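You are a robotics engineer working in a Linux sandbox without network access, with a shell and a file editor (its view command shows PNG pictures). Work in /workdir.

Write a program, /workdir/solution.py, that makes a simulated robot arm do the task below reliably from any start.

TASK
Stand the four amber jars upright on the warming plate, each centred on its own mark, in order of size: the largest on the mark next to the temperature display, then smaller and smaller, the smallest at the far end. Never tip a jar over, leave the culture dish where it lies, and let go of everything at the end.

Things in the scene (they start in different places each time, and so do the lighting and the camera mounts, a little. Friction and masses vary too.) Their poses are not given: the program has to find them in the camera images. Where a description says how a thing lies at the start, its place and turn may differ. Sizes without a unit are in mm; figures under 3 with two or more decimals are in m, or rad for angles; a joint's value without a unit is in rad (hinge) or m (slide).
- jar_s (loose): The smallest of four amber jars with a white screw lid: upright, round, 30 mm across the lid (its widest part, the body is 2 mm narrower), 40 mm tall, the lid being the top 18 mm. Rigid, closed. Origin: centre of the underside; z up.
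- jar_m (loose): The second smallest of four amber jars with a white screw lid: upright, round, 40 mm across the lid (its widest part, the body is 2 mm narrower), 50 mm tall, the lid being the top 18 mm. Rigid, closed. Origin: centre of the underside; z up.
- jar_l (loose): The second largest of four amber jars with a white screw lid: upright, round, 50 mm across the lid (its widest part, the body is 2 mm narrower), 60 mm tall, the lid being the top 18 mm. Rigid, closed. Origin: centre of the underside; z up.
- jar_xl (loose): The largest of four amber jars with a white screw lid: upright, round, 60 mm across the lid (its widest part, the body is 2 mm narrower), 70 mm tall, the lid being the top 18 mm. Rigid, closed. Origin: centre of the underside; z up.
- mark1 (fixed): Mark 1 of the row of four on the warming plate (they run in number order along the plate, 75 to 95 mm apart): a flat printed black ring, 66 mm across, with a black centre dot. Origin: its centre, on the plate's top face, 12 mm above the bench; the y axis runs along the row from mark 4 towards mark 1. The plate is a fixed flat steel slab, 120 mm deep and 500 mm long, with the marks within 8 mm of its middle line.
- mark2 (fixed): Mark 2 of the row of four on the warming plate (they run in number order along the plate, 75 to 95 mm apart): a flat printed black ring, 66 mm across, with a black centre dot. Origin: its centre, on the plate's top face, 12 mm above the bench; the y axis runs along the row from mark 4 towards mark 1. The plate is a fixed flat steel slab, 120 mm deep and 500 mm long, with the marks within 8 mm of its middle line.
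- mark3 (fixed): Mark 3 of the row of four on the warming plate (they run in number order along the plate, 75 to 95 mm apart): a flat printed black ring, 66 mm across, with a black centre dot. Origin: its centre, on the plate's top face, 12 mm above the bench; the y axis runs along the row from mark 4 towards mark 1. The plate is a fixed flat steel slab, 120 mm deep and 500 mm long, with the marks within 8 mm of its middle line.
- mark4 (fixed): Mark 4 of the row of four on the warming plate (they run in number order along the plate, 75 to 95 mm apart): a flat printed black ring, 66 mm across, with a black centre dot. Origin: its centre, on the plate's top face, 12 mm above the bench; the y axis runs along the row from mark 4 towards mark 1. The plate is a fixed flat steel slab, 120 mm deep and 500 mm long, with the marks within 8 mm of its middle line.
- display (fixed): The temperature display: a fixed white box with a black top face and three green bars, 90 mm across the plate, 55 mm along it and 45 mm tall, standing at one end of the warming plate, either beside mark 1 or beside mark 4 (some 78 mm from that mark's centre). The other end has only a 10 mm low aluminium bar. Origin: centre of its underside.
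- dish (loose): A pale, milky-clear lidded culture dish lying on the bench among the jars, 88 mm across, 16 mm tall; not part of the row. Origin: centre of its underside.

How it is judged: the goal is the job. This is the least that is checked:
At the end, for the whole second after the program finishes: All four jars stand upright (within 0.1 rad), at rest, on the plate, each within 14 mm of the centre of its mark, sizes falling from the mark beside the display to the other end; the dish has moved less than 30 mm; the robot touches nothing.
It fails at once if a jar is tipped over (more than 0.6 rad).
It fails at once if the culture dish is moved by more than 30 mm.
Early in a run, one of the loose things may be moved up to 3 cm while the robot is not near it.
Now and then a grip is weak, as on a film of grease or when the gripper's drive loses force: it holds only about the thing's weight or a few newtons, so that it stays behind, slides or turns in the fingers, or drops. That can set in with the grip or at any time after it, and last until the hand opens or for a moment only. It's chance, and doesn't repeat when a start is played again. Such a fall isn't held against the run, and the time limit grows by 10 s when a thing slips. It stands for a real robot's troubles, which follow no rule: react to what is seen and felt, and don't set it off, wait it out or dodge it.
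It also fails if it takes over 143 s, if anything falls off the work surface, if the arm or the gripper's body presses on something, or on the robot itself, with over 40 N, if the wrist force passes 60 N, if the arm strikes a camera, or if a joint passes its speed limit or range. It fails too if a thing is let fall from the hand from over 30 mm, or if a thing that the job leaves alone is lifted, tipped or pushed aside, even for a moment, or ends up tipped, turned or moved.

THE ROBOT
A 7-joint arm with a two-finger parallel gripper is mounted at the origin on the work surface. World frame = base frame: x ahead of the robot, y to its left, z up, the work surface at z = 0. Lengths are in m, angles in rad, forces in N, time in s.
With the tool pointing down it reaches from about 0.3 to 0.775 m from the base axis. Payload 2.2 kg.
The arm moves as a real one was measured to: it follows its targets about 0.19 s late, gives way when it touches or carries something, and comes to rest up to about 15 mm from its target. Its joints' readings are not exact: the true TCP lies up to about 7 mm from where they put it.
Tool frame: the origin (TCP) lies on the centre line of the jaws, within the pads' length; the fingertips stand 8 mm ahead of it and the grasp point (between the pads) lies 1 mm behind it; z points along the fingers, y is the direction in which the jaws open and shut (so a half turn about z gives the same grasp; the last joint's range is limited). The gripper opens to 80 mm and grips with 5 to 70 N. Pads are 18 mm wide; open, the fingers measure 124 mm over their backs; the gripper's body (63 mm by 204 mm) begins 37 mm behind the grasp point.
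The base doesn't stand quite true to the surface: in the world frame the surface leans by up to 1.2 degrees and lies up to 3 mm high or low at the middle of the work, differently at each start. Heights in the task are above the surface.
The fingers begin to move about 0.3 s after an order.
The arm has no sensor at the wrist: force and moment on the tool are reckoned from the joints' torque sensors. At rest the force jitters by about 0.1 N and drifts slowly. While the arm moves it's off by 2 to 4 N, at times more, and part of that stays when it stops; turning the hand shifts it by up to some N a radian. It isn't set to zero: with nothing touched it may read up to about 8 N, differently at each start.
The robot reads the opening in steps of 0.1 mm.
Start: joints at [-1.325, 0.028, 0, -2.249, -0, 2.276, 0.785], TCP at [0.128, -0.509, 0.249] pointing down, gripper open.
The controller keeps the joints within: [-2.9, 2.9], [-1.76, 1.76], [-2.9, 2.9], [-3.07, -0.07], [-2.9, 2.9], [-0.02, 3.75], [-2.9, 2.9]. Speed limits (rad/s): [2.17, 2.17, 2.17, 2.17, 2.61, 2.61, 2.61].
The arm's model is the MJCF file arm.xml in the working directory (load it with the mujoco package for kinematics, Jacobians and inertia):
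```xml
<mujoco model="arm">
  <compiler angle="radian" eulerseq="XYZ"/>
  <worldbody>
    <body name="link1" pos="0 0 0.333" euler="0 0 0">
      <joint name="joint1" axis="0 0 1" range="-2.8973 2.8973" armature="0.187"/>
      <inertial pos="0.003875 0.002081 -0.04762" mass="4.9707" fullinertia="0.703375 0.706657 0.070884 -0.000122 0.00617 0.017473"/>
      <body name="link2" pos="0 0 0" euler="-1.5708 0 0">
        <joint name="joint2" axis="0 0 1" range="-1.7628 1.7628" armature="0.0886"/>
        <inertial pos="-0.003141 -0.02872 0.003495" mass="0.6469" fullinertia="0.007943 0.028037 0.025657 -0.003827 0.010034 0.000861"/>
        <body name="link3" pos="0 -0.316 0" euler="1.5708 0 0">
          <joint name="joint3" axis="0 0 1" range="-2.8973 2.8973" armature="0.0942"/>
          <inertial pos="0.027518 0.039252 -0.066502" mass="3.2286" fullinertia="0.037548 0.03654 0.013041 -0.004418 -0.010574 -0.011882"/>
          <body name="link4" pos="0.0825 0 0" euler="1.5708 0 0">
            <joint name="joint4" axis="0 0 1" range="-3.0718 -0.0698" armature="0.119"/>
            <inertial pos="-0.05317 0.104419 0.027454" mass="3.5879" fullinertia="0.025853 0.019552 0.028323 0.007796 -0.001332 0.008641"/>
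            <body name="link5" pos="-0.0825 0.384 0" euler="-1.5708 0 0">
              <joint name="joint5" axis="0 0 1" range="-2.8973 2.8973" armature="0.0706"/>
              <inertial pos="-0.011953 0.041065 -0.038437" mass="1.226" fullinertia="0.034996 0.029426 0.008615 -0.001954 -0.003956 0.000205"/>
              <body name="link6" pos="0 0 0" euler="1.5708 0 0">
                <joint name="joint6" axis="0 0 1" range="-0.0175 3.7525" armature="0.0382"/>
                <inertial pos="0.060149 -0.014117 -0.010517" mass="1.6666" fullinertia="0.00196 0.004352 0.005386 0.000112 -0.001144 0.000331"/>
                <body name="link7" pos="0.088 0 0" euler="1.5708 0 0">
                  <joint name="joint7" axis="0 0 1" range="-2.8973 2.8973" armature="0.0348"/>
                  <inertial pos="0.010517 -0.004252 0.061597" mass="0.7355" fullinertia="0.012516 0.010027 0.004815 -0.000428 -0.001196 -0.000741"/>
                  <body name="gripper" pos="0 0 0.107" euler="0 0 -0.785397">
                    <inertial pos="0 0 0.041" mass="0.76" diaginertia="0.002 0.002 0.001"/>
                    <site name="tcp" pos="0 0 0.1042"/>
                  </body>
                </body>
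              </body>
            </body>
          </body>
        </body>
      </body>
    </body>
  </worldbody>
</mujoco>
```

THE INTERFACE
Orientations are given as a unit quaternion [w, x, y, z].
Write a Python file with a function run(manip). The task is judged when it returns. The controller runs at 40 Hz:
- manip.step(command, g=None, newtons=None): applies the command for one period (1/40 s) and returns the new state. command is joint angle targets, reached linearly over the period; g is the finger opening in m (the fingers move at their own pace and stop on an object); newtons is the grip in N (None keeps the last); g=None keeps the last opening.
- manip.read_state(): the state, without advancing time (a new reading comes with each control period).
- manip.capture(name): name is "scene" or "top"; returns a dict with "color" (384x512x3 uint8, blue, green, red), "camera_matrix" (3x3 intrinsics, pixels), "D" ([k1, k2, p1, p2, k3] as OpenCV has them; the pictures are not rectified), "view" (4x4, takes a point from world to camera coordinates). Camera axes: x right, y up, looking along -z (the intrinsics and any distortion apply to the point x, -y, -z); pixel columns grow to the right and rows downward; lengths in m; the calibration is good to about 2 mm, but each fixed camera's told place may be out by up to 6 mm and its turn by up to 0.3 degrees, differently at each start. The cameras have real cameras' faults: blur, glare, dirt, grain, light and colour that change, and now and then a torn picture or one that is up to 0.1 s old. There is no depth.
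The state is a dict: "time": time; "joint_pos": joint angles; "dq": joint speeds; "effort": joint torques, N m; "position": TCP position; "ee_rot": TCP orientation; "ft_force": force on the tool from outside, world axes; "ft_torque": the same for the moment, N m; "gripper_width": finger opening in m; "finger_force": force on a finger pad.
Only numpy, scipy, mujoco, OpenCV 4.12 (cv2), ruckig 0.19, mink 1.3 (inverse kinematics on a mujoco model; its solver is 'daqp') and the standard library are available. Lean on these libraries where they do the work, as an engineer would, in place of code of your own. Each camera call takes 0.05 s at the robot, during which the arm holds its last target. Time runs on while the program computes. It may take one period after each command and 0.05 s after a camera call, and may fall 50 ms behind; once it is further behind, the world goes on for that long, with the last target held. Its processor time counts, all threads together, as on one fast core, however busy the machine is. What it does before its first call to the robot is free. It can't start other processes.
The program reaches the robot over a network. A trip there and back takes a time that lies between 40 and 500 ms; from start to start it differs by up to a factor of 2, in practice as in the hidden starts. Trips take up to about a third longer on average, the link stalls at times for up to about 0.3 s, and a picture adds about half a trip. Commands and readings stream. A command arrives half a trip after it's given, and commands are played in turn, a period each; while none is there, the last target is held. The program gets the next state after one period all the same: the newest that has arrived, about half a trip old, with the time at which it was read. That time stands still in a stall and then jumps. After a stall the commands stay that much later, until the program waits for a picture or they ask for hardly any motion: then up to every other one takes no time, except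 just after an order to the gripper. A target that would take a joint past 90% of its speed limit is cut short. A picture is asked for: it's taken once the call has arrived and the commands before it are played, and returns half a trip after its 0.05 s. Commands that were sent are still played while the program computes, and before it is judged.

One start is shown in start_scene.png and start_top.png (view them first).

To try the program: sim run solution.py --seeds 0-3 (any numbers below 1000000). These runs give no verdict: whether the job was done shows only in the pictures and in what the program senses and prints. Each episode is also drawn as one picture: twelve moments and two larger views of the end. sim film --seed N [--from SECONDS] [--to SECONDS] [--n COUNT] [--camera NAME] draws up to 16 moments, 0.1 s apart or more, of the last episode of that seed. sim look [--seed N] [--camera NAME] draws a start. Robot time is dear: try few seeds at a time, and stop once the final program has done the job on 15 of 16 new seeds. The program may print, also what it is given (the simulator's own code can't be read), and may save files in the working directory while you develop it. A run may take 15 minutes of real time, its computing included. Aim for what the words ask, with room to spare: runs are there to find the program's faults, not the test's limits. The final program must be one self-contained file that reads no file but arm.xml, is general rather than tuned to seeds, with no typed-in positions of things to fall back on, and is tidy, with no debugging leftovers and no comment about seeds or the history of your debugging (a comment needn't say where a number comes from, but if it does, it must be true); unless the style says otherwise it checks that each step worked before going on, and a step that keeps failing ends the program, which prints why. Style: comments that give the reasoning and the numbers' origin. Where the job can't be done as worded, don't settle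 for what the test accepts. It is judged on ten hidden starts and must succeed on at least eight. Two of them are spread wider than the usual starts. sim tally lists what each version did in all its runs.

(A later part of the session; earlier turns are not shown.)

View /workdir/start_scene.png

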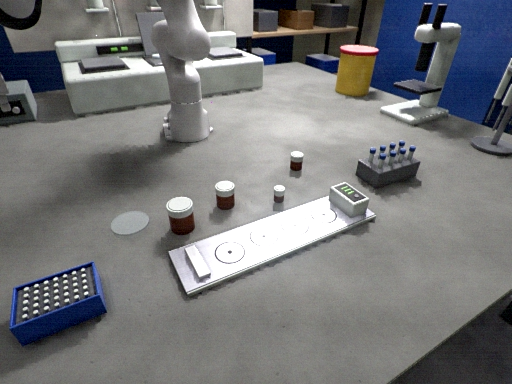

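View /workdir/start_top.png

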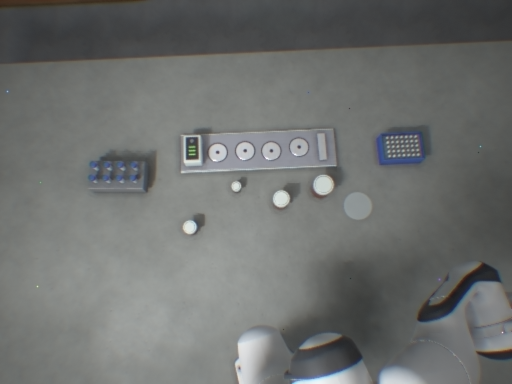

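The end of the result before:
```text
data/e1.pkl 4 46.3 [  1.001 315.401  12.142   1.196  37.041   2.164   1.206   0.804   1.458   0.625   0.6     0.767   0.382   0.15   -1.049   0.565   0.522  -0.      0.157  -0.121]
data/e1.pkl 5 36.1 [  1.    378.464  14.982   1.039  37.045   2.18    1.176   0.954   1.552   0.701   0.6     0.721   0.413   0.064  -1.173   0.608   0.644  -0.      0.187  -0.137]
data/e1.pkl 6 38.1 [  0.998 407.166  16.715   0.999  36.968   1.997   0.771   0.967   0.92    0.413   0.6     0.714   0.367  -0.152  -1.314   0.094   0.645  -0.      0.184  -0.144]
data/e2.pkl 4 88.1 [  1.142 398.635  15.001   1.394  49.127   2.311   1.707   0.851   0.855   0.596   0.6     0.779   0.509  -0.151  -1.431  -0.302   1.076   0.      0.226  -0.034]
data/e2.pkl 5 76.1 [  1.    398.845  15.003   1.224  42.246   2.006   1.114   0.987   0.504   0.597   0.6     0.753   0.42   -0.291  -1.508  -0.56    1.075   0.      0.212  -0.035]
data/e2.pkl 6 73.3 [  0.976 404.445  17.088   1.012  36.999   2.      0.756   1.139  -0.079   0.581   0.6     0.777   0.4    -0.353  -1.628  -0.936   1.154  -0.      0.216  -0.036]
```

```bash
cd /workdir; cat > part1.py <<'E'
"""Stand four jars on the warming plate's marks, the largest beside the display.

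Cameras, joint readings and bench are each out by several mm, and the largest jar leaves only
10 mm beside each finger. So the program first ties them together: it shows its finger pads to the
scene camera and touches the plate. Then, for each jar, it looks with the arm out of the way,
grips the lid, carries the jar low, sets it down by feel, and looks again to see how it went.

Lengths are in m. Unless said otherwise, points are in the bench frame (z = height above the bench).
"""
import itertools
from collections import deque, namedtuple

import cv2
import mink
import mujoco
import numpy as np
import ruckig
from scipy.optimize import least_squares
from scipy.spatial.transform import Rotation

# ---- Sizes from the task description ----
Jar = namedtuple("Jar", "name radius height")
JARS = (Jar("jar_xl", 0.030, 0.070), Jar("jar_l", 0.025, 0.060),
        Jar("jar_m", 0.020, 0.050), Jar("jar_s", 0.015, 0.040))
LID_HEIGHT, LID_OVERHANG = 0.018, 0.001
DISH_RADIUS, DISH_HEIGHT = 0.044, 0.016
PLATE_TOP, PLATE_HALF_DEPTH, PLATE_HALF_LENGTH = 0.012, 0.060, 0.250
DISPLAY_GAP, DISPLAY_TOP, BAR_TOP = 0.078, PLATE_TOP + 0.045, PLATE_TOP + 0.010
FINGERTIP, MAX_OPENING = 0.008, 0.080
REACH = (0.30, 0.775)

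# ---- Sizes read off the camera pictures ----
RING_RADIUS, DOT_RADIUS = 0.032, 0.005    # middle of the printed line, and the centre dot
PAD_HALF_WIDTH, PAD_THICKNESS = 0.009, 0.0085    # the black block on each fingertip
RACK_TOP, TUBE_TOP = 0.055, 0.095    # the racks beside the plate, and the blue-capped tubes in one


class Failure(Exception):
    """A step that could not be made to work; it ends the program."""


def heading(angle):
    return np.stack([np.cos(angle), np.sin(angle)], -1)


def bearing(vector):
    return np.arctan2(vector[..., 1], vector[..., 0])


def at_height(xy, z):
    xy = np.asarray(xy, float)
    return np.concatenate([xy, np.full(xy.shape[:-1] + (1,), z)], -1)


def circle(xy, radius, z, angles=np.linspace(0, 2 * np.pi, 32, endpoint=False)):
    return at_height(xy + radius * heading(angles), z)


# =================================================================================================
# Calibration
# =================================================================================================

class Camera:
    """A camera model that works in the bench frame."""

    def __init__(self, shot, bench_to_world, error):
        self.K = np.array(shot["camera_matrix"], float)
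        self.K[[0, 1], [0, 1]] *= 1 + error[6]
        self.D = np.array(shot["D"], float)
        pose = np.linalg.inv(bench_to_world) @ np.linalg.inv(shot["view"])
        self.axes = Rotation.from_rotvec(error[3:6]).as_matrix() @ pose[:3, :3] * [1, -1, -1]
        self.place = pose[:3, 3] + error[:3]

    def project(self, points):
        local = (np.reshape(points, (-1, 3)) - self.place) @ self.axes
        pixels = cv2.projectPoints(local, np.zeros(3), np.zeros(3), self.K, self.D)[0]
        return pixels.reshape(np.shape(points)[:-1] + (2,))

    def locate(self, pixels, z):
        """Where the rays through these pixels are at height z."""
        flat = cv2.undistortPoints(np.reshape(pixels, (-1, 1, 2)).astype(float), self.K, self.D)
        rays = at_height(flat[:, 0], 1.0) @ self.axes.T
        points = self.place + rays * ((z - self.place[2]) / rays[:, 2])[:, None]
        return points[:, :2].reshape(np.shape(pixels))


class Calibration:
    """One least-squares fit of the errors of both cameras, the bench and the arm's readings."""

    # Expected size of each error: about half the bound that the task gives.
    CAMERA_SIGMA = [0.003] * 3 + [0.003] * 3 + [0.002]    # place, turn, focal length
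    BENCH_SIGMA = [0.002, 0.010, 0.010]    # height, lean
    ARM_SIGMA = [0.003] * 3 + [0.005] * 3    # outward, sideways, up; and their growth with reach
    SIGMA = np.array(2 * CAMERA_SIGMA + BENCH_SIGMA + ARM_SIGMA)
    MID_REACH = np.mean(REACH)

    def __init__(self, shots):
        self.shots = shots
        self.pairs = []    # (top pixel, its height, scene pixel, its height) of one upright axis
        self.pads = []    # (TCP reading, scene pixel where the TCP was seen)
        self.touches = []    # (TCP reading, true height of the TCP)
        self.solution = np.zeros(len(self.SIGMA))
        self._apply(self.solution)

    def _apply(self, scaled):
        top, scene, bench, self.arm_error = np.split(scaled * self.SIGMA, [7, 14, 17])
        self.bench = np.eye(4)
        self.bench[:3, :3] = Rotation.from_rotvec([bench[1], bench[2], 0]).as_matrix()
        self.bench[2, 3] = bench[0] - self.bench[2, 0] * self.MID_REACH
        self.top = Camera(self.shots["top"], self.bench, top)
        self.scene = Camera(self.shots["scene"], self.bench, scene)

    def _arm_offset(self, point):
        # With the tool pointing down, constant errors in the joint readings give a TCP error that
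        # turns with the base joint and changes smoothly with reach.
        reach = np.hypot(*point[:2])
        out, side, up = self.arm_error[:3] + self.arm_error[3:] * (reach - self.MID_REACH)
        c, s = point[:2] / reach
        return np.array([out * c - side * s, out * s + side * c, up])

    def from_arm(self, reading):
        return (reading + self._arm_offset(reading) - self.bench[:3, 3]) @ self.bench[:3, :3]

    def to_arm(self, point):
        world = self.bench[:3, :3] @ point + self.bench[:3, 3]
        return world - self._arm_offset(world)

    def misfits(self):
        """Each measurement's disagreement, in units of its noise (1 mm, 0.4 pixel, 0.5 mm)."""
        top, top_z, scene, scene_z = map(np.array, zip(*self.pairs)) if self.pairs else [[]] * 4
        pairs = (self.top.locate(top, top_z) - self.scene.locate(scene, scene_z)
                 if self.pairs else [])
        pads = [self.scene.project(self.from_arm(tcp)) - pixel for tcp, pixel in self.pads]
        touches = [self.from_arm(tcp)[2] - z for tcp, z in self.touches]
        return np.r_[np.ravel(pairs) / 0.001, np.ravel(pads) / 0.4, np.ravel(touches) / 0.0005]

    def solve(self):
        def residuals(scaled):
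            self._apply(scaled)
            misfit = self.misfits()
            # Large misfits count for less, so that one false detection cannot drag the fit.
            return np.r_[scaled, misfit / (1 + (misfit / 2) ** 2) ** 0.25]

        self.solution = least_squares(residuals, self.solution, ftol=1e-3, max_nfev=15).x
        self._apply(self.solution)


# =================================================================================================
# Vision
# =================================================================================================

Match = namedtuple("Match", "score pixel")
Sighting = namedtuple("Sighting", "score xy base top scene")

# An outline that is all there scores near 1, bare bench under 0.25.
SEEN, SEEN_WELL = 0.35, 0.6
# The bench is searched from the arm's inner reach to beyond its outer reach.
MAP_CELL = 0.0025
MAP_XY = np.stack(np.meshgrid(np.arange(0.25, 0.85, MAP_CELL), np.arange(-0.6, 0.6, MAP_CELL),
                              indexing="ij"), -1)


def sample(image, pixels):
    return cv2.remap(image, pixels.astype(np.float32), None, cv2.INTER_LINEAR,
                     borderMode=cv2.BORDER_REPLICATE)


class Picture:
    """Colour-balanced versions of a few frames of a scene that is standing still."""

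    def __init__(self, frames):
        # The median rids the picture of grain and of a torn or stale frame.
        color = np.median(np.array(frames), axis=0).astype(np.float32)
        # Most of the view is grey bench: it sets both the white balance and the unit of brightness.
        bench = np.median(color[100:300:4, 60:450:4].reshape(-1, 3), axis=0)
        self.color = cv2.GaussianBlur(color / np.maximum(bench, 1), (0, 0), 0.6)
        blue, green, red = cv2.split(self.color)
        self.grey = (blue + green + red) / 3
        # In this mix amber is darker than any shadow.
        self.not_amber = 0.6 * blue + green - 0.6 * red
        self.amber = (red - green) / (red + green + 0.2)
        self.green = (green - (red + blue) / 2) / (self.grey + 0.3)
        self.blue = (blue - red) / (blue + red + 0.2)
        # An edge has to stand out from the grain, however dark or washed out the picture is.
        grain = np.median(np.abs(self.grey[100:300:2, 62:450:2] - self.grey[100:300:2, 60:448:2]))
        self.contrast = float(0.03 + 3 * grain)


def overhead(camera, image, z):
    """The image redrawn as a map of the plane at height z."""
    # The projection is smooth, so every eighth cell is projected and the rest interpolated.
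    shape = MAP_XY.shape[1::-1]
    coarse = camera.project(at_height(MAP_XY[::8, ::8], z)).astype(np.float32)
    cells = np.stack(np.meshgrid(np.arange(shape[0]), np.arange(shape[1])), -1)
    return sample(image, sample(coarse, cells / 8))


def peaks(score, count, floor):
    """Map positions of the highest local maxima."""
    found = (score == cv2.dilate(score, np.ones((11, 11)))) & (score > floor)
    return MAP_XY[found][np.argsort(-score[found])[:count]]


def edge_probes(polygon, count, gap=1.1):
    """Pixels just outside and just inside a closed polygon, evenly spread along it."""
    if cv2.contourArea(polygon.astype(np.float32), oriented=True) < 0:
        polygon = polygon[::-1]
    closed = np.vstack([polygon, polygon[:1]])
    length = np.r_[0, np.cumsum(np.linalg.norm(np.diff(closed, axis=0), axis=1))]
    ends = np.stack([np.interp(np.linspace(0, length[-1], count + 1), length, c) for c in closed.T], 1)
    middle, along = (ends[1:] + ends[:-1]) / 2, np.diff(ends, axis=0)
    outward = along[:, ::-1] * [1, -1] / np.linalg.norm(along, axis=1, keepdims=True)
    return middle + gap * outward, middle - gap * outward


def match(image, contrast, bright, dark, anchor, reach):
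    """Slide pairs of probes, the first of each expected brighter, by up to `reach` pixels.

    Returns the best score and where that puts the pixel `anchor`.
    """
    def steps(shifts):
        return sample(image, bright + shifts[:, None]) - sample(image, dark + shifts[:, None])

    def square(half, pitch):
        line = np.arange(-half, half + 1) * pitch
        return np.stack(np.meshgrid(line, line), -1).reshape(-1, 2)

    # Each pair has one vote, so that a whole faint outline beats a part of a strong one.
    shifts = square(int(np.ceil(reach / 0.7)), 0.7)
    votes = np.tanh(steps(shifts) / contrast).mean(1)
    # Votes are flat at the top; the size of the steps then gives the fraction of a pixel.
    shifts = shifts[votes.argmax()] + square(6, 0.2)
    step = steps(shifts)
    best = (step / np.sqrt(np.abs(step) + contrast)).mean(1).argmax()
    return Match(float(np.tanh(step[best] / contrast).mean()), anchor + shifts[best])


def pixels_for(camera, point, length):
    return length * camera.K[0, 0] / np.linalg.norm(point - camera.place)


def match_disc(camera, picture, xy, radius, z, reach):
    """A bright round top: a lid or the dish."""
    outside, inside = edge_probes(camera.project(circle(xy, radius, z)), 40)
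    centre = at_height(xy, z)
    return match(picture.grey, picture.contrast, inside, outside, camera.project(centre),
                 pixels_for(camera, centre, reach))


def match_ring(camera, picture, xy, reach):
    """A mark: a dark line with lighter steel on both sides, and a dark dot."""
    outside, inside = edge_probes(camera.project(circle(xy, RING_RADIUS, PLATE_TOP)), 32, gap=1.8)
    line = (outside + inside) / 2
    centre = at_height(xy, PLATE_TOP)
    anchor = camera.project(centre)
    round_dot = camera.project(circle(xy, 2.5 * DOT_RADIUS, PLATE_TOP))[::2]
    return match(picture.grey, picture.contrast, np.vstack([outside, inside, round_dot]),
                 np.vstack([line, line, np.tile(anchor, (len(round_dot), 1))]), anchor,
                 pixels_for(camera, centre, reach))


def match_body(camera, picture, jar, xy, base, reach):
    """The amber side of an upright jar, between its foot and the rim of its lid."""
    front = bearing(camera.place[:2] - xy) + np.linspace(-np.pi / 2, np.pi / 2, 13)
    foot = circle(xy, jar.radius - LID_OVERHANG, base, front)
    rim = circle(xy, jar.radius, base + jar.height - LID_HEIGHT, front[-2:0:-1])
    outside, inside = edge_probes(camera.project(np.vstack([foot, rim])), 48)
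    centre = at_height(xy, base)
    anchor = camera.project(centre)
    found = match(picture.not_amber, 2 * picture.contrast, outside, inside, anchor,
                  pixels_for(camera, centre, reach))
    # Glare can bleach the colour, so a grey body loses only half of its score.
    amber = np.median(sample(picture.amber, (inside + found.pixel - anchor)[None]))
    return Match(found.score * float(np.interp(amber, [0.02, 0.10], [0.5, 1])), found.pixel)


def match_pads(camera, picture, tcp, axes, opening):
    """The two black finger pads."""
    probes = []
    for side in (-1, 1):
        corners = np.array(list(itertools.product(
            (-PAD_HALF_WIDTH, PAD_HALF_WIDTH), side * (opening / 2 + np.array([0, PAD_THICKNESS])),
            (-FINGERTIP, FINGERTIP))))
        hull = cv2.convexHull(camera.project(tcp + corners @ axes.T).astype(np.float32))
        probes.append(edge_probes(hull[:, 0].astype(float), 28))
    outside, inside = np.concatenate(probes, axis=1)
    return match(picture.grey, 2 * picture.contrast, outside, inside, camera.project(tcp),
                 pixels_for(camera, tcp, 0.018))


def disc_candidates(camera, picture, radius, z, count):
    """Places where the brightness rises inwards all round a circle of this radius."""
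    plan = overhead(camera, picture.grey, z)
    slope = np.stack(np.gradient(plan))
    slope /= np.hypot(*slope) + picture.contrast / 2
    half = int(radius / MAP_CELL) + 2
    offset = np.mgrid[-half:half + 1, -half:half + 1] * MAP_CELL
    distance = np.hypot(*offset) + 1e-9
    weight = np.maximum(0, 1 - np.abs(distance - radius) / MAP_CELL)
    kernels = -offset / distance * weight / weight.sum()
    return peaks(sum(cv2.filter2D(s, -1, k) for s, k in zip(slope, kernels)), count, 0.1)


def ring_candidates(camera, picture):
    """Places where a thin dark line runs all round a circle the size of a mark."""
    plan = overhead(camera, picture.grey, PLATE_TOP)
    lines = np.tanh(cv2.morphologyEx(plan, cv2.MORPH_BLACKHAT, np.ones((5, 5))) / picture.contrast / 2)
    half = int(RING_RADIUS / MAP_CELL) + 2
    distance = np.hypot(*np.mgrid[-half:half + 1, -half:half + 1]) * MAP_CELL
    line = np.maximum(0, 1 - np.abs(distance - RING_RADIUS) / MAP_CELL)
    blank = (distance > 2 * DOT_RADIUS) & (distance < RING_RADIUS - 0.008)
    return peaks(cv2.filter2D(lines, -1, line / line.sum() - blank / blank.sum()), 8, 0.05)


def fuse(cal, top, top_z, scene, scene_z):
    """One position from two matches, of which at least one is to be believed."""
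    weights = np.array([np.clip(m.score - SEEN, 1e-6, None) ** 2 for m in (top, scene)])
    places = np.array([cal.top.locate(top.pixel, top_z), cal.scene.locate(scene.pixel, scene_z)])
    # Two matches over 8 mm apart cannot both be right.
    if np.linalg.norm(places[0] - places[1]) > 0.008:
        return places[weights.argmax()]
    return weights @ places / weights.sum()


class Plate:
    """The row of marks, counted from the display."""

    def __init__(self, marks):
        self.marks = np.array(marks)
        self.centre = self.marks.mean(0)
        along = np.array([-3, -1, 1, 3]) @ self.marks    # the direction of the best-fit line
        self.along = along / np.linalg.norm(along)
        self.across = np.array([-self.along[1], self.along[0]])
        self.display = self._beyond(0, -DISPLAY_GAP)
        self.bar = self._beyond(-1, DISPLAY_GAP)

    def _beyond(self, index, gap):
        return self.centre + self.along * ((self.marks[index] - self.centre) @ self.along + gap)

    def height_at(self, xy):
        offset = xy - self.centre
        on_plate = (abs(offset @ self.across) < PLATE_HALF_DEPTH
                    and abs(offset @ self.along) < PLATE_HALF_LENGTH)
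        return PLATE_TOP if on_plate else 0.0


def find_marks(cal, top, scene, reach):
    """The (top, scene) matches of the four marks, counted from the display; None if not found."""
    rings = []
    for xy in np.vstack([ring_candidates(cal.top, top), ring_candidates(cal.scene, scene)]):
        pair = match_ring(cal.top, top, xy, reach), match_ring(cal.scene, scene, xy, reach)
        if max(m.score for m in pair) > SEEN:
            rings.append((sum(m.score for m in pair),
                          fuse(cal, pair[0], PLATE_TOP, pair[1], PLATE_TOP), pair))
    best_score, best_row = 0, None
    for row in itertools.combinations(rings, 4):
        score = sum(ring[0] for ring in row)
        if score <= best_score:
            continue
        xy = np.array([ring[1] for ring in row])
        along, across = np.linalg.svd(xy - xy.mean(0))[2] @ (xy - xy.mean(0)).T
        gaps = np.diff(np.sort(along))
        # 75 to 95 mm apart and within 8 mm of a line, plus the cameras' error.
        if gaps.min() > 0.065 and gaps.max() < 0.105 and np.abs(across).max() < 0.016:
            best_score, best_row = score, [row[i] for i in np.argsort(along)]
    if best_row is None:
        return None

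    # The display is at the end where the green bars are.
    plate = Plate([ring[1] for ring in best_row])
    patch = np.stack(np.meshgrid(*[np.linspace(-0.03, 0.03, 25)] * 2), -1)
    first, last = (sum(np.percentile(sample(p.green, c.project(at_height(end + patch, DISPLAY_TOP))), 96)
                       for c, p in ((cal.top, top), (cal.scene, scene)))
                   for end in (plate.display, plate.bar))
    if abs(first - last) < 0.1:
        return None
    return [ring[2] for ring in (best_row if first > last else best_row[::-1])]


def find_jars(cal, top, scene, plate, reach):
    """A Sighting of each jar, or None for one that is not seen standing."""
    # Either camera can suggest a place: a white lid may be lost on an overexposed bench, and an
    # amber body may be hidden behind another jar.
    amber = cv2.GaussianBlur(scene.amber, (0, 0), 1.5)
    blobs = cal.scene.project(at_height(peaks(overhead(cal.scene, amber, 0.02), 8, 0.08), 0.02))
    options = []
    for jar in JARS:
        lids = cal.top.project(at_height(disc_candidates(cal.top, top, jar.radius, jar.height, 7), jar.height))
        places = []
        for pixel in lids:
            base = plate.height_at(cal.top.locate(pixel, jar.height + PLATE_TOP / 2))
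            places.append((cal.top.locate(pixel, base + jar.height), base))
        for pixel in blobs:
            for base in (0.0, PLATE_TOP):
                # The middle of the blob is on the jar's near side, half way up the body.
                side = cal.scene.locate(pixel, base + (jar.height - LID_HEIGHT) / 2)
                xy = side + 0.8 * jar.radius * heading(bearing(side - cal.scene.place[:2]))
                if plate.height_at(xy) == base:
                    body = match_body(cal.scene, scene, jar, xy, base, 0.012)
                    if body.score > SEEN:
                        places.append((cal.scene.locate(body.pixel, base), base))
        sightings = []
        for xy, base in places:
            lid = match_disc(cal.top, top, xy, jar.radius, base + jar.height, reach)
            body = match_body(cal.scene, scene, jar, xy, base, reach)
            sightings.append(Sighting(lid.score + body.score,
                                      fuse(cal, lid, base + jar.height, body, base), base, lid, body))
        distinct = []
        for seen in sorted(sightings, key=lambda s: -s.score):
            if seen.score > 0.8 and all(np.linalg.norm(seen.xy - d.xy) > 0.01 for d in distinct):
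                distinct.append(seen)
        options.append(distinct[:4] + [None])

    # An outline partly fits a jar of the next size too, so all four are assigned together.
    def merit(choice):
        found = [(jar, seen) for jar, seen in zip(JARS, choice) if seen]
        overlap = any(np.linalg.norm(a.xy - b.xy) < 0.8 * (j.radius + k.radius)
                      for (j, a), (k, b) in itertools.combinations(found, 2))
        return -1 if overlap else sum(seen.score for _, seen in found)

    return dict(zip(JARS, max(itertools.product(*options), key=merit)))


def find_dish(cal, top):
    """The dish's position, or None: it can be too pale to see."""
    found = [match_disc(cal.top, top, xy, DISH_RADIUS, DISH_HEIGHT, 0.004)
             for xy in disc_candidates(cal.top, top, DISH_RADIUS, DISH_HEIGHT, 4)]
    best = max(found, key=lambda m: m.score, default=None)
    return cal.top.locate(best.pixel, DISH_HEIGHT) if best and best.score > SEEN else None


def find_racks(cal, top, plate):
    """Points, 10 mm apart, on the blue parts of the racks that stand on the bench."""
    blue = overhead(cal.top, cv2.GaussianBlur(top.blue, (0, 0), 0.8), TUBE_TOP)
    points = MAP_XY[blue > 0.12]
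    points = np.unique(np.round(points / 0.01), axis=0) * 0.01
    return np.reshape([p for p in points if not plate.height_at(p)], (-1, 2))
E
cat > tv.py <<'E'
import sys,pickle,time,glob
exec(open('part1.py').read())
np.set_printoptions(linewidth=220,suppress=True,precision=2)
ims=[]
for f in sys.argv[1:]:
    d=pickle.load(open(f,'rb'))
    t0=time.process_time()
    top,scene=[Picture([x['color'] for x in d[c][:3]]) for c in('top','scene')]
    cal=Calibration({c:d[c][0] for c in('top','scene')})
    t1=time.process_time()
    marks=find_marks(cal,top,scene,.016)
    if marks is None: print(f,'NO MARKS');continue
    t2=time.process_time()
    cal.pairs=[(a.pixel,PLATE_TOP,b.pixel,PLATE_TOP) for a,b in marks if min(a.score,b.score)>SEEN]
    cal.solve()
    t3=time.process_time()
    plate=Plate([fuse(cal,a,PLATE_TOP,b,PLATE_TOP) for a,b in marks])
    jars=find_jars(cal,top,scene,plate,.008)
    t4=time.process_time()
    cal.pairs+=[(s.top.pixel,s.base+j.height,s.scene.pixel,s.base) for j,s in jars.items() if s and min(s.top.score,s.scene.score)>SEEN_WELL]
    cal.solve()
    dish=find_dish(cal,top);racks=find_racks(cal,top,plate)
    print(f,'contrast %.3f %.3f'%(top.contrast,scene.contrast),'t',np.diff([t0,t1,t2,t3,t4,time.process_time()]),'marks',np.array([[a.score,b.score] for a,b in marks]).T.ravel(),'jars',np.array([[s.top.score,s.scene.score] if s else [0,0] for s in jars.values()]).T.ravel())
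    print('    misfit',cal.misfits().round(1),'max prior',abs(cal.solution).max().round(1))
    row=[]
    for c,cam in (('top',cal.top),('scene',cal.scene)):
        im=d[c][0]['color'];im=np.clip(im*(130/np.median(im)),0,255).astype('u1')
        im=cv2.resize(im,None,fx=2,fy=2,interpolation=cv2.INTER_CUBIC)
        def draw(P,col): cv2.polylines(im,[((cam.project(P)*2+.5)*8).astype('i4')],True,col,1,cv2.LINE_AA,3)
        for i,m in enumerate(plate.marks): draw(circle(m,.033,.012),(0,0,255) if i==0 else (0,255,255))
        for (j,s),col in zip(jars.items(),((0,0,255),(0,200,0),(255,0,0),(255,0,255))):
            if s: draw(circle(s.xy,j.radius,s.base+j.height),col)
        if dish is not None: draw(circle(dish,.044,.016),(255,255,0))
        for p in racks: draw(circle(p,.002,TUBE_TOP),(0,128,255))
        row.append(im[170:520,100:960] if c=='top' else im[250:600,140:1000])
    ims.append(np.hstack(row))
for k in range(0,len(ims),6): cv2.imwrite(f'pics/v{k//6}.png',np.vstack(ims[k:k+6]))
E
OMP_NUM_THREADS=1 python tv.py data/g*.pkl
```

```text
data/g00.pkl contrast 0.046 0.078 t [0.04 0.07 0.03 0.13 0.03] marks [0.79 0.91 0.88 0.9  0.77 0.98 0.96 0.93] jars [1.   1.   1.   1.   0.94 0.58 0.64 0.5 ]
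    misfit [ 0.7 -0.6 -0.   0.2  0.1  0.  -0.1  0.2  0.4  0.7 -0.8 -0.5] max prior 1.4
data/g01.pkl NO MARKS
data/g02.pkl contrast 0.059 0.055 t [0.03 0.06 0.02 0.12 0.04] marks [0.89 0.86 0.87 0.88 0.88 0.87 0.96 0.97] jars [1.   1.   1.   1.   0.92 0.92 0.92 0.29]
    misfit [ 0.2  0.2  0.5  0.6 -0.3 -0.2  0.3 -0.3  0.1 -0.5 -0.1  0.2 -0.5  0. ] max prior 1.5
data/g03.pkl contrast 0.049 0.053 t [0.03 0.06 0.02 0.12 0.04] marks [0.94 0.98 0.98 0.98 0.67 0.64 0.66 0.48] jars [1.   1.   1.   1.   0.83 0.94 0.95 0.9 ]
    misfit [ 1.1 -0.8 -0.4  0.3  0.9 -0.1  0.4  0.6  0.8 -1.8 -2.2  0.7 -1.9  0.2 -0.3  0.1] max prior 1.2
data/g04.pkl contrast 0.054 0.057 t [0.02 0.07 0.02 0.12 0.03] marks [0.83 0.89 0.92 0.89 1.   1.   0.96 0.84] jars [1.   1.   1.   1.   0.95 0.9  0.25 0.94]
    misfit [-0.  -0.3 -0.4 -0.4  0.3 -0.2  0.   0.4 -0.4  0.7  0.5  1.  -0.1 -1.3] max prior 1.1
data/g05.pkl contrast 0.047 0.083 t [0.03 0.07 0.02 0.12 0.04] marks [0.94 0.96 0.92 0.9  0.99 1.   0.97 0.82] jars [1.   1.   1.   1.   0.93 0.95 0.9  0.93]
    misfit [ 0.5 -0.4  0.5 -0.5  0.2 -0.9 -0.4  1.   1.1 -0.2  0.2  0.7 -2.2  0.7 -1.  -0.2] max prior 1.8
data/g06.pkl contrast 0.064 0.062 t [0.04 0.06 0.02 0.12 0.04] marks [0.92 0.92 0.93 0.95 0.98 1.   1.   1.  ] jars [1.   1.   1.   1.   0.97 0.44 0.54 0.79]
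    misfit [ 0.8  0.3 -0.2  0.4 -0.   0.3 -0.2 -0.7 -1.5 -0.4  0.9 -0. ] max prior 0.6
data/g07.pkl contrast 0.049 0.053 t [0.03 0.07 0.02 0.12 0.04] marks [0.98 1.   0.99 0.99 0.64 0.91 0.96 0.98] jars [1.   1.   1.   1.   0.98 0.94 0.91 0.89]
    misfit [-0.1  0.5  0.5  0.4  0.5 -0.3  0.6  0.3  0.7 -1.3 -1.1 -0.5 -0.9  0.5 -0.5  0.1] max prior 1.5
data/g08.pkl contrast 0.068 0.054 t [0.03 0.07 0.02 0.14 0.04] marks [0.95 0.92 0.94 0.91 0.68 0.83 0.83 0.94] jars [1.   1.   1.   1.   0.96 0.94 0.96 0.93]
    misfit [ 0.2 -0.2  0.   0.4 -0.1  0.6  0.1 -0.4 -0.5  0.1 -0.1  0.4  1.1 -0.4 -0.7 -0.7] max prior 0.8
data/g09.pkl contrast 0.052 0.055 t [0.03 0.06 0.02 0.14 0.03] marks [0.89 0.92 0.91 0.9  1.   1.   0.9  0.67] jars [0.97 0.91 1.   0.97 0.92 0.92 0.86 0.84]
    misfit [ 0.1 -0.1 -0.2 -0.5  0.6  0.1 -0.4  0.6 -0.5 -0.3 -0.2 -0.2  0.1  0.6  0.7 -0.1] max prior 0.8
data/g10.pkl contrast 0.049 0.058 t [0.03 0.06 0.01 0.12 0.03] marks [0.87 0.89 0.92 0.92 0.99 0.61 0.7  1.  ] jars [1.   1.   1.   1.   0.93 0.94 0.89 0.62]
    misfit [ 0.1 -0.7 -0.1 -0.2  0.5  0.2 -0.2  0.6 -0.7  0.3  0.2  0.3  0.2 -0.5 -0.1 -0.1] max prior 1.0
data/g11.pkl contrast 0.042 0.060 t [0.02 0.06 0.02 0.12 0.04] marks [0.9  0.89 0.94 0.93 1.   1.   1.   1.  ] jars [0.68 1.   0.67 0.97 0.91 0.97 0.88 0.86]
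    misfit [-0.6 -1.1  0.4 -0.2  0.   0.   0.6  0.5  0.9  0.3 -2.3 -0.4 -0.3  0.3  0.   0.6] max prior 1.1
data/g12.pkl contrast 0.048 0.053 t [0.03 0.06 0.02 0.12 0.04] marks [0.91 0.91 0.92 0.93 0.98 0.93 0.89 0.86] jars [1.   1.   1.   1.   0.9  0.92 0.9  0.94]
    misfit [ 0.6 -0.6  0.2 -0.9  0.3  0.8  0.5  1.  -0.5  0.4 -0.7 -0.6 -1.2 -0.4  0.4  0.4] max prior 2.2
data/g13.pkl contrast 0.060 0.054 t [0.04 0.06 0.01 0.13 0.04] marks [0.92 0.92 0.94 0.93 0.92 1.   1.   1.  ] jars [1.   1.   1.   1.   0.93 0.93 0.97 0.94]
    misfit [-0.1  1.   0.1  0.2  0.7 -0.1  0.2 -0.1 -0.   0.   0.5 -0.  -0.5 -0.4 -0.9 -0.3] max prior 0.8
data/g14.pkl contrast 0.051 0.085 t [0.03 0.06 0.02 0.13 0.03] marks [0.99 1.   1.   0.99 0.71 0.84 0.89 0.93] jars [1.   1.   1.   1.   0.95 0.95 0.94 0.92]
    misfit [ 0.  -0.2  0.3  0.  -0.4  0.5  0.6 -0.3  0.5 -0.2  0.1  0.1 -0.2  0.4 -0.9 -0.2] max prior 1.3
data/g15.pkl contrast 0.048 0.053 t [0.03 0.06 0.01 0.13 0.04] marks [0.99 1.   1.   0.99 0.83 0.84 0.92 0.99] jars [1.   1.   1.   1.   0.95 0.93 0.96 0.93]
    misfit [-0.1  0.6  0.2  0.1  0.5 -0.1  0.4  0.1 -0.1  0.  -0.6 -0.3  0.4 -1.  -0.9  0.7] max prior 1.5
```

View /workdir/pics/v0.png

View /workdir/pics/v1.png

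```bash
cd /workdir; cat > t1.py <<'E'
import pickle
exec(open('part1.py').read())
np.set_printoptions(linewidth=220,suppress=True,precision=3)
d=pickle.load(open('data/g01.pkl','rb'))
top,scene=[Picture([x['color'] for x in d[c][:3]]) for c in('top','scene')]
cal=Calibration({c:d[c][0] for c in('top','scene')})
for xy in np.vstack([ring_candidates(cal.top, top), ring_candidates(cal.scene, scene)]):
    a,b=match_ring(cal.top, top, xy, .016), match_ring(cal.scene, scene, xy, .016)
    print(xy,round(a.score,2),round(b.score,2),cal.top.locate(a.pixel,.012),cal.scene.locate(b.pixel,.012))
E
python t1.py
```

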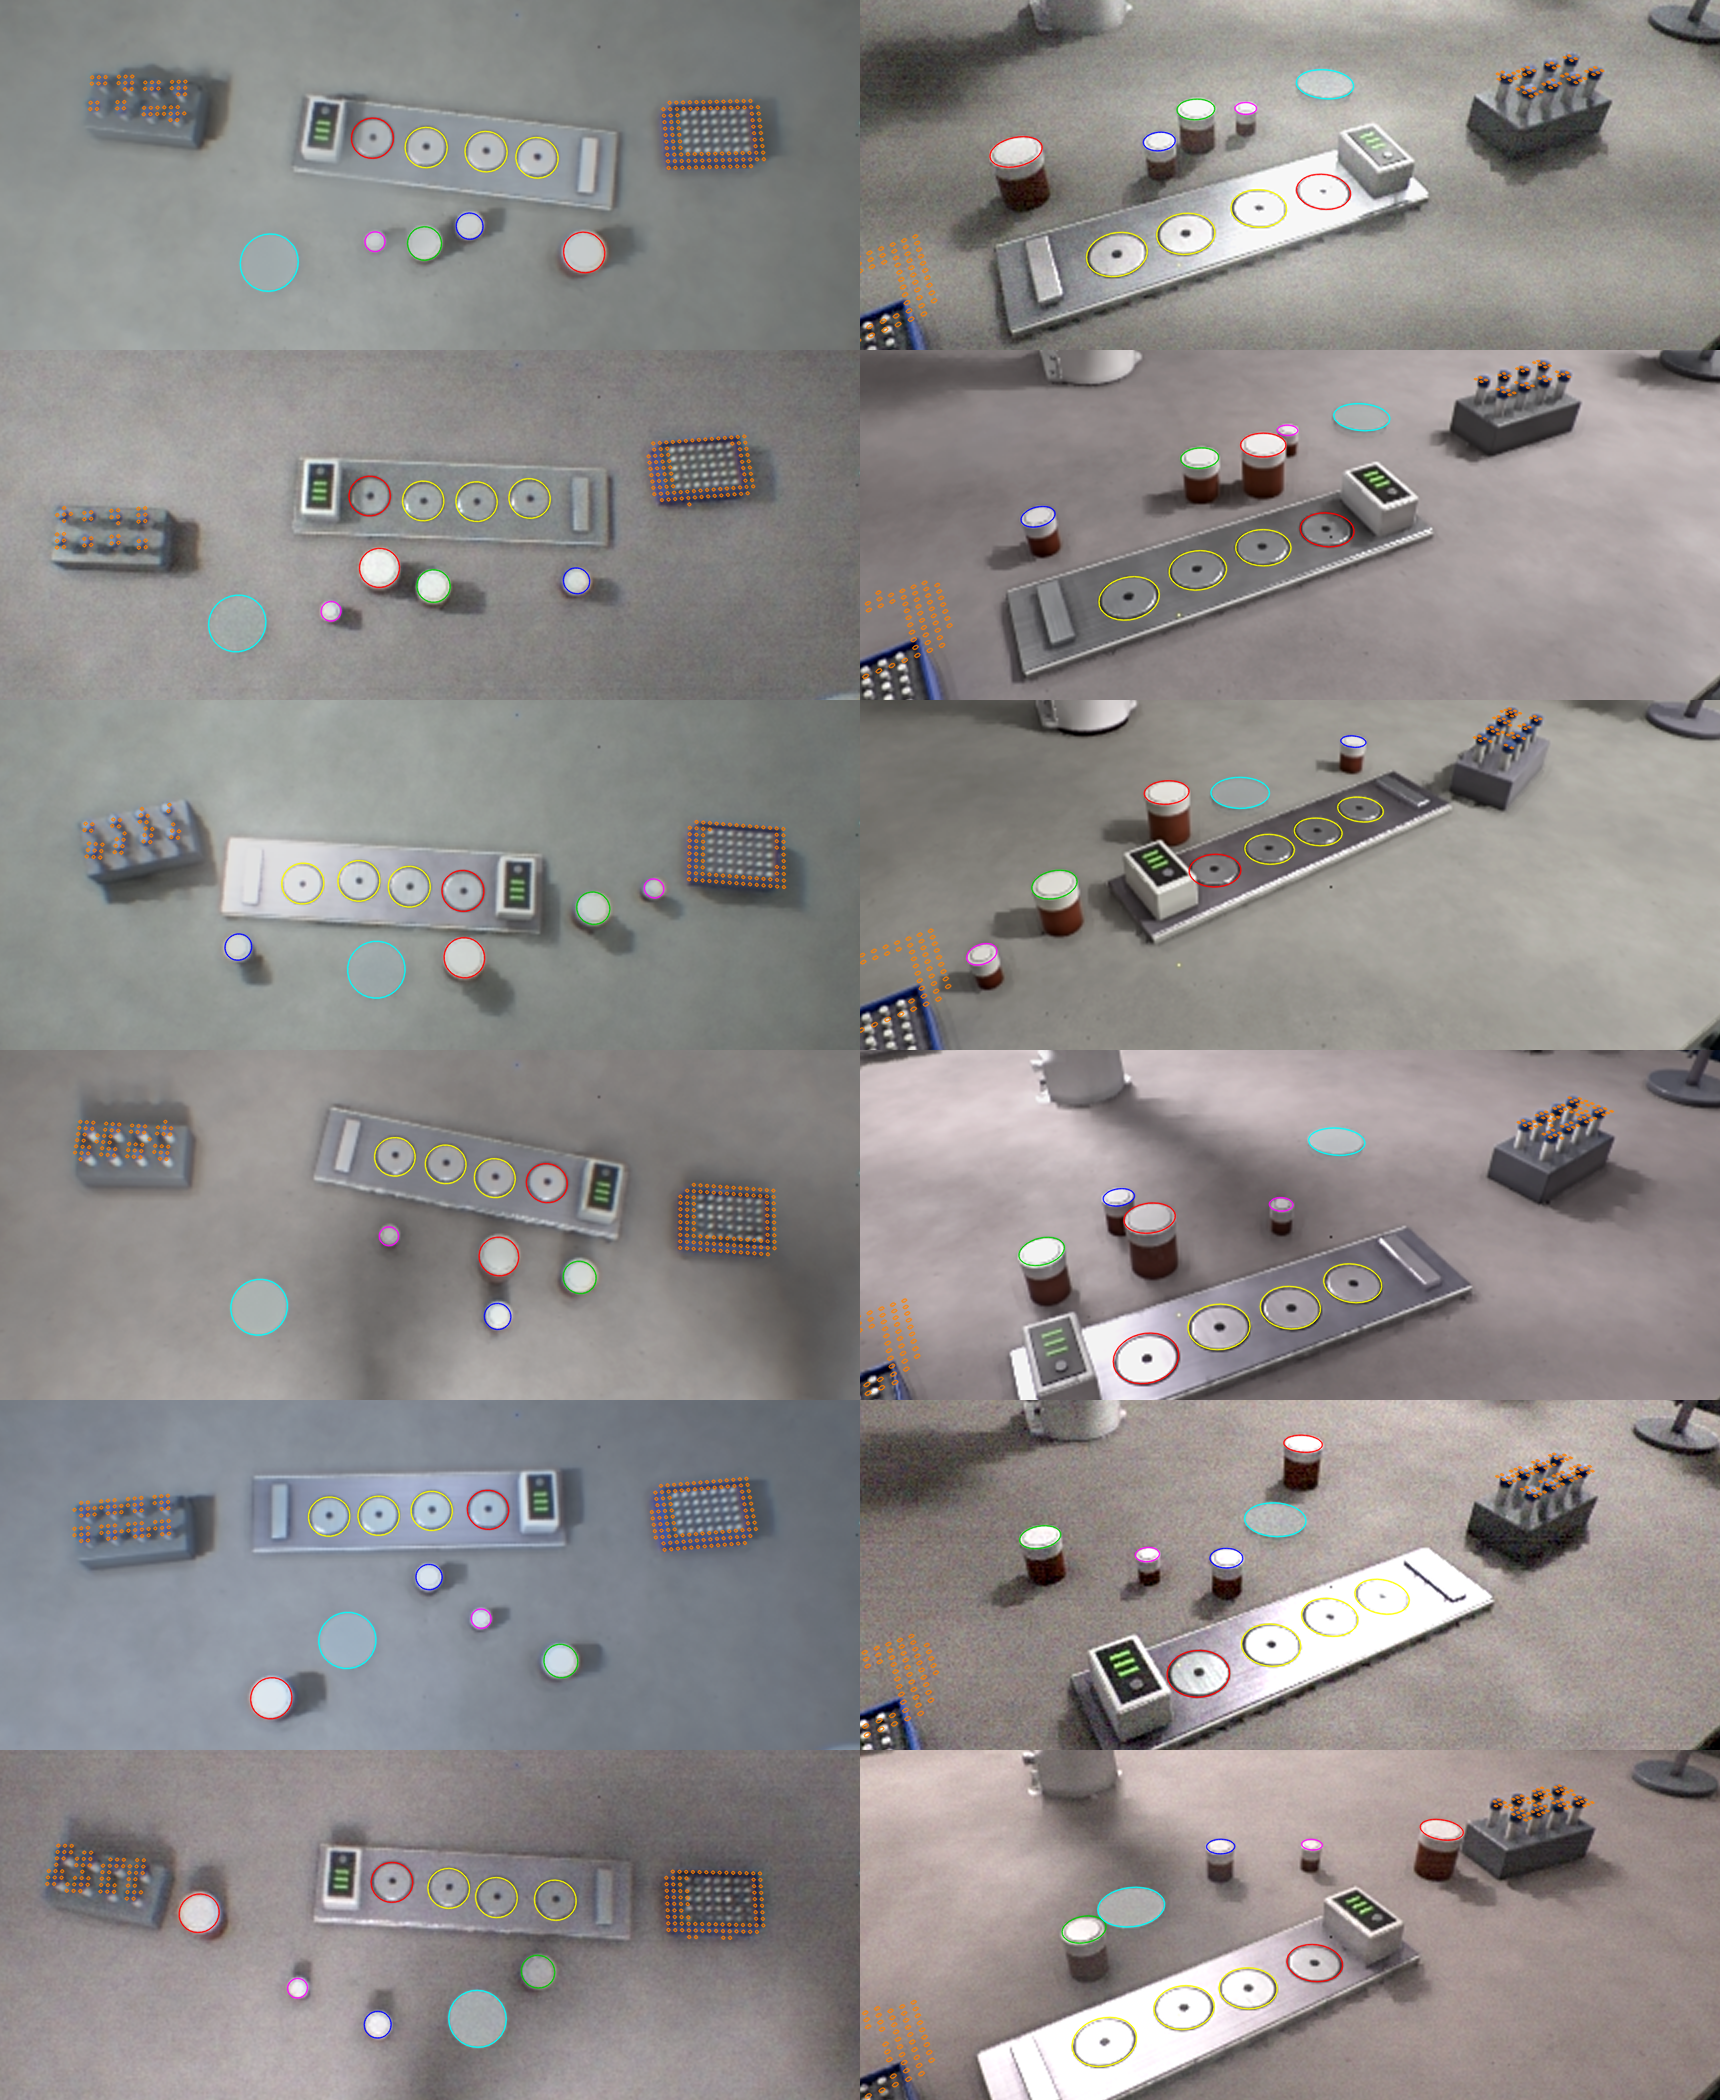

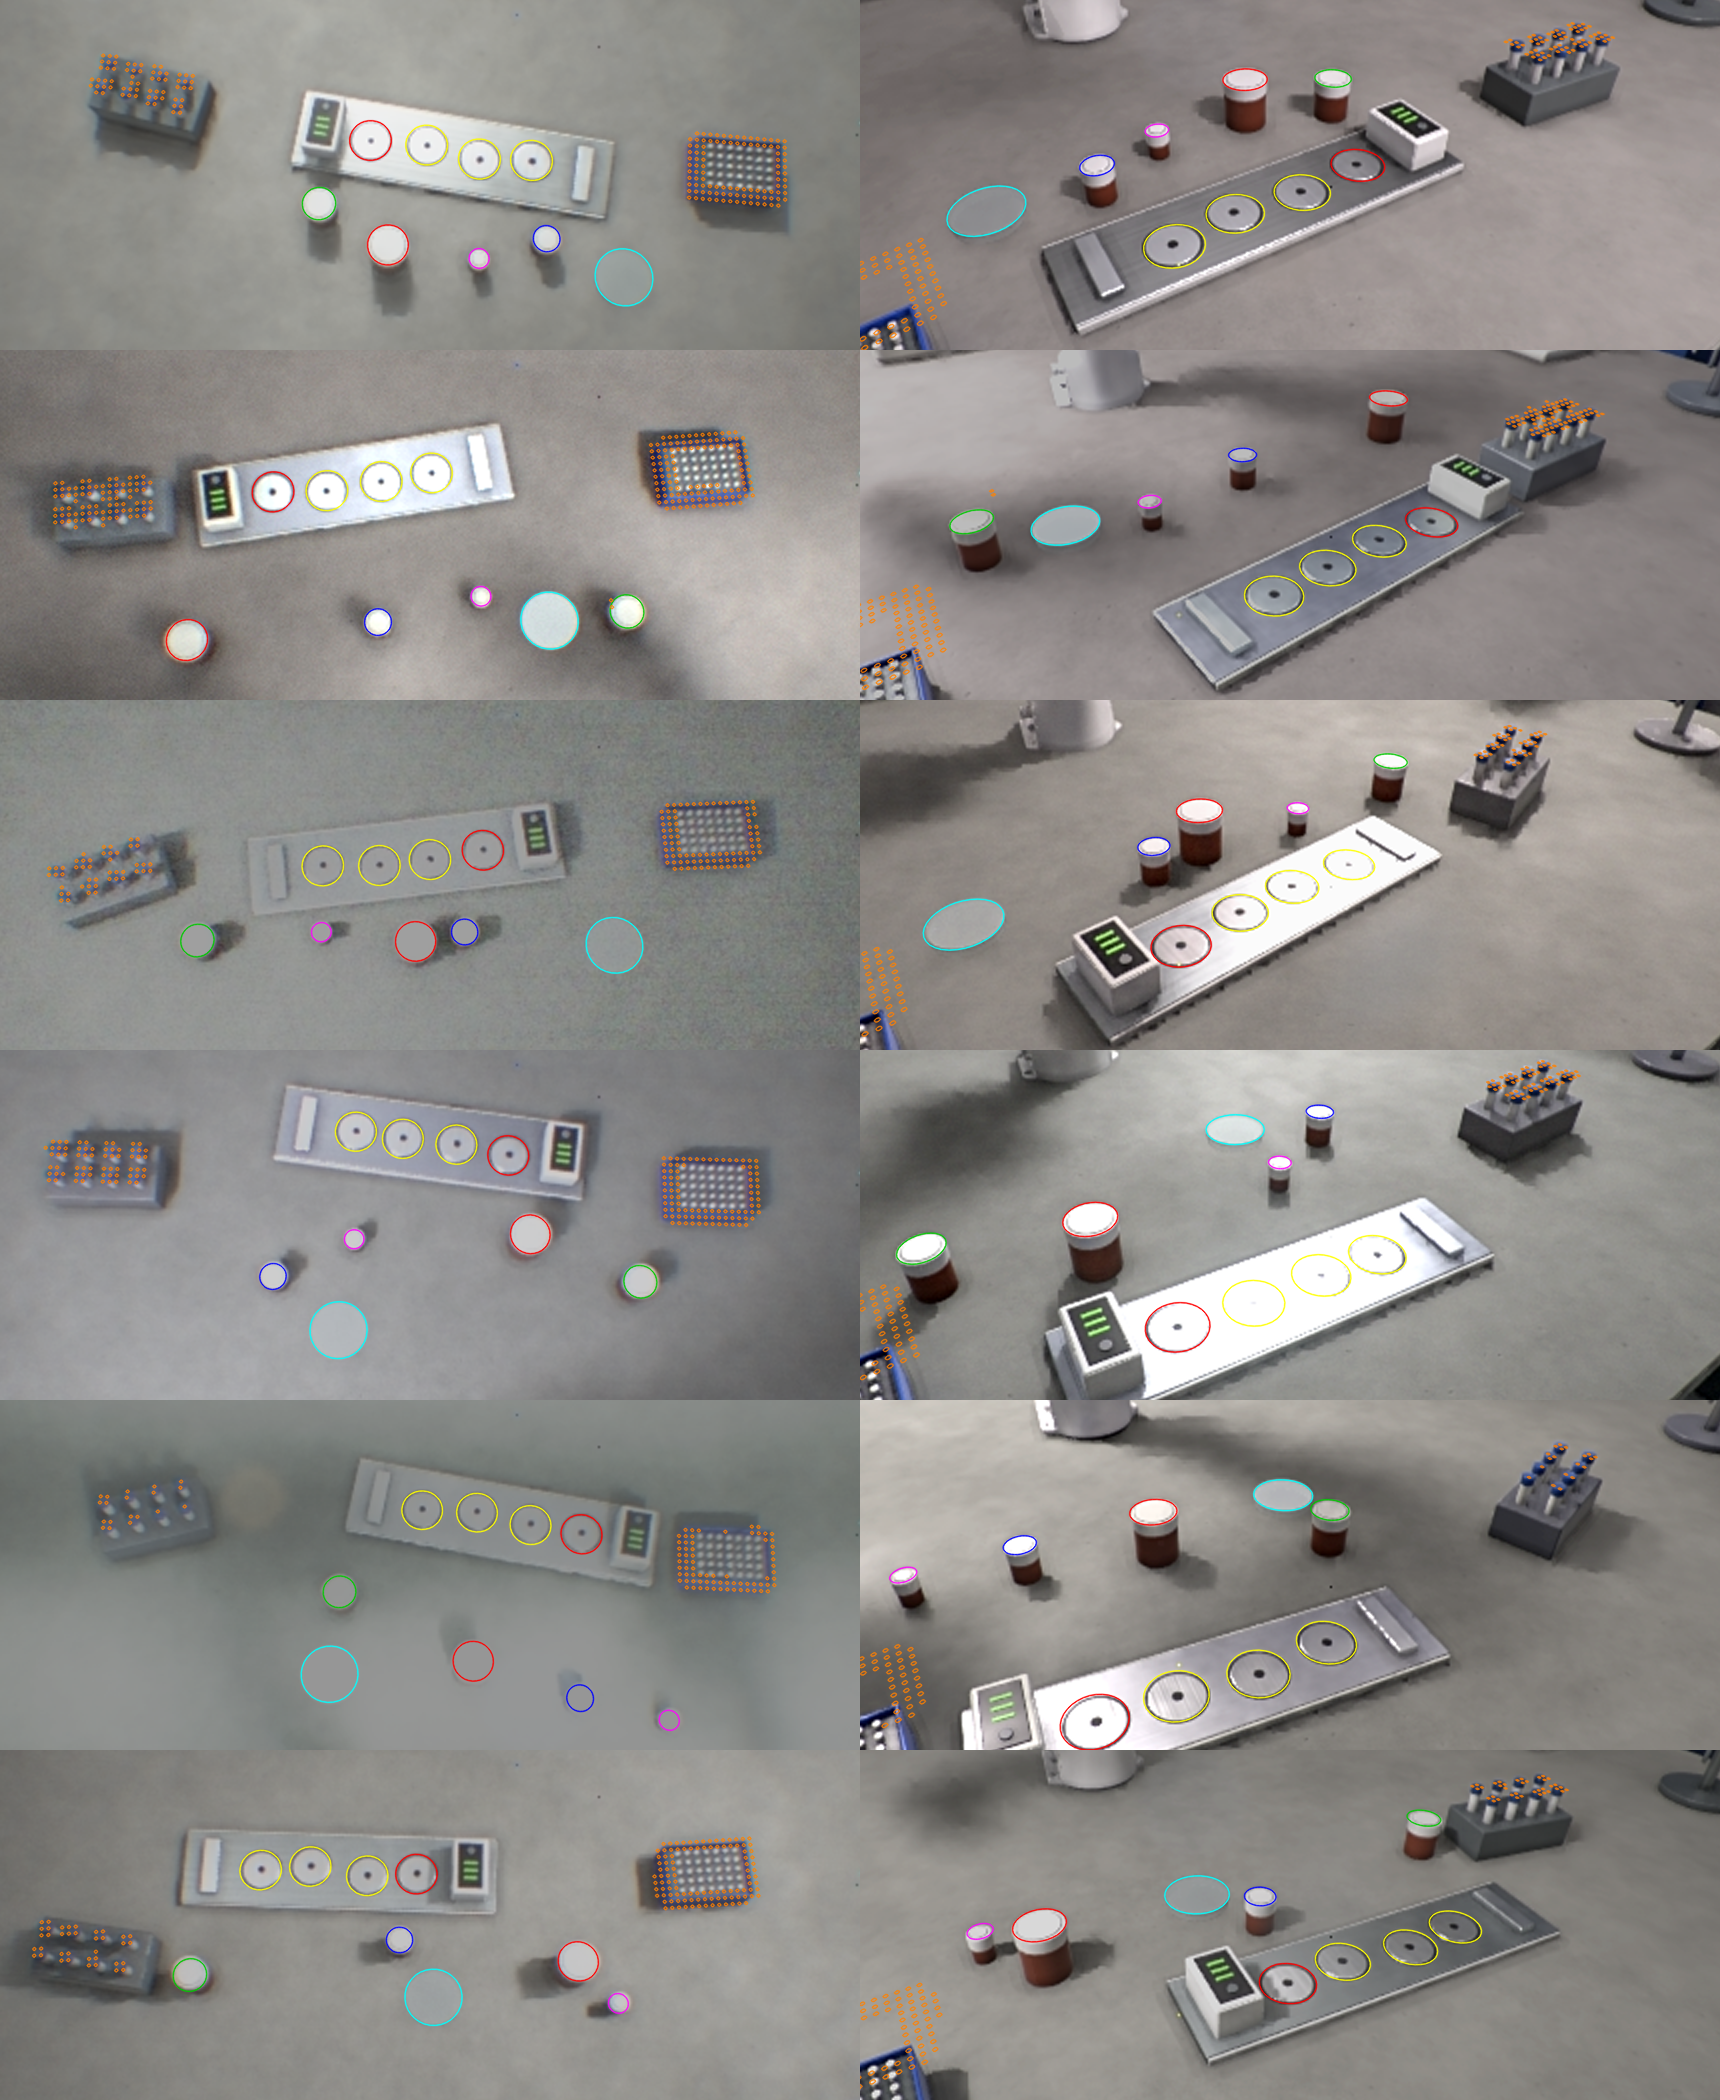

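```text
[ 0.668 -0.1  ] 0.93 0.8 [ 0.667 -0.101] [ 0.68  -0.115]
[ 0.66  -0.013] 0.92 0.85 [ 0.659 -0.013] [ 0.671 -0.028]
[0.653 0.065] 0.93 0.98 [0.652 0.064] [0.664 0.049]
[0.638 0.15 ] 0.88 0.86 [0.637 0.152] [0.647 0.136]
[0.393 0.21 ] 0.15 0.17 [0.394 0.213] [0.389 0.215]
[0.673 0.2  ] 0.41 0.16 [0.674 0.199] [0.687 0.203]
[0.685 0.115] 0.24 0.31 [0.687 0.116] [0.669 0.111]
[ 0.705 -0.053] 0.27 0.29 [ 0.706 -0.053] [ 0.691 -0.052]
[0.648 0.135] 0.89 0.88 [0.636 0.152] [0.647 0.136]
[0.665 0.05 ] 0.92 0.97 [0.652 0.064] [0.664 0.049]
[ 0.67  -0.028] 0.92 0.86 [ 0.659 -0.013] [ 0.67  -0.027]
[ 0.68  -0.115] 0.93 0.81 [ 0.667 -0.101] [ 0.68  -0.115]
[0.698 0.1  ] 0.25 0.36 [0.687 0.115] [0.669 0.111]
[ 0.705 -0.17 ] 0.46 0.19 [ 0.722 -0.188] [ 0.711 -0.167]
[0.713 0.015] 0.2 0.28 [0.704 0.03 ] [0.692 0.034]
[ 0.72  -0.068] 0.26 0.24 [ 0.706 -0.053] [ 0.718 -0.068]
```

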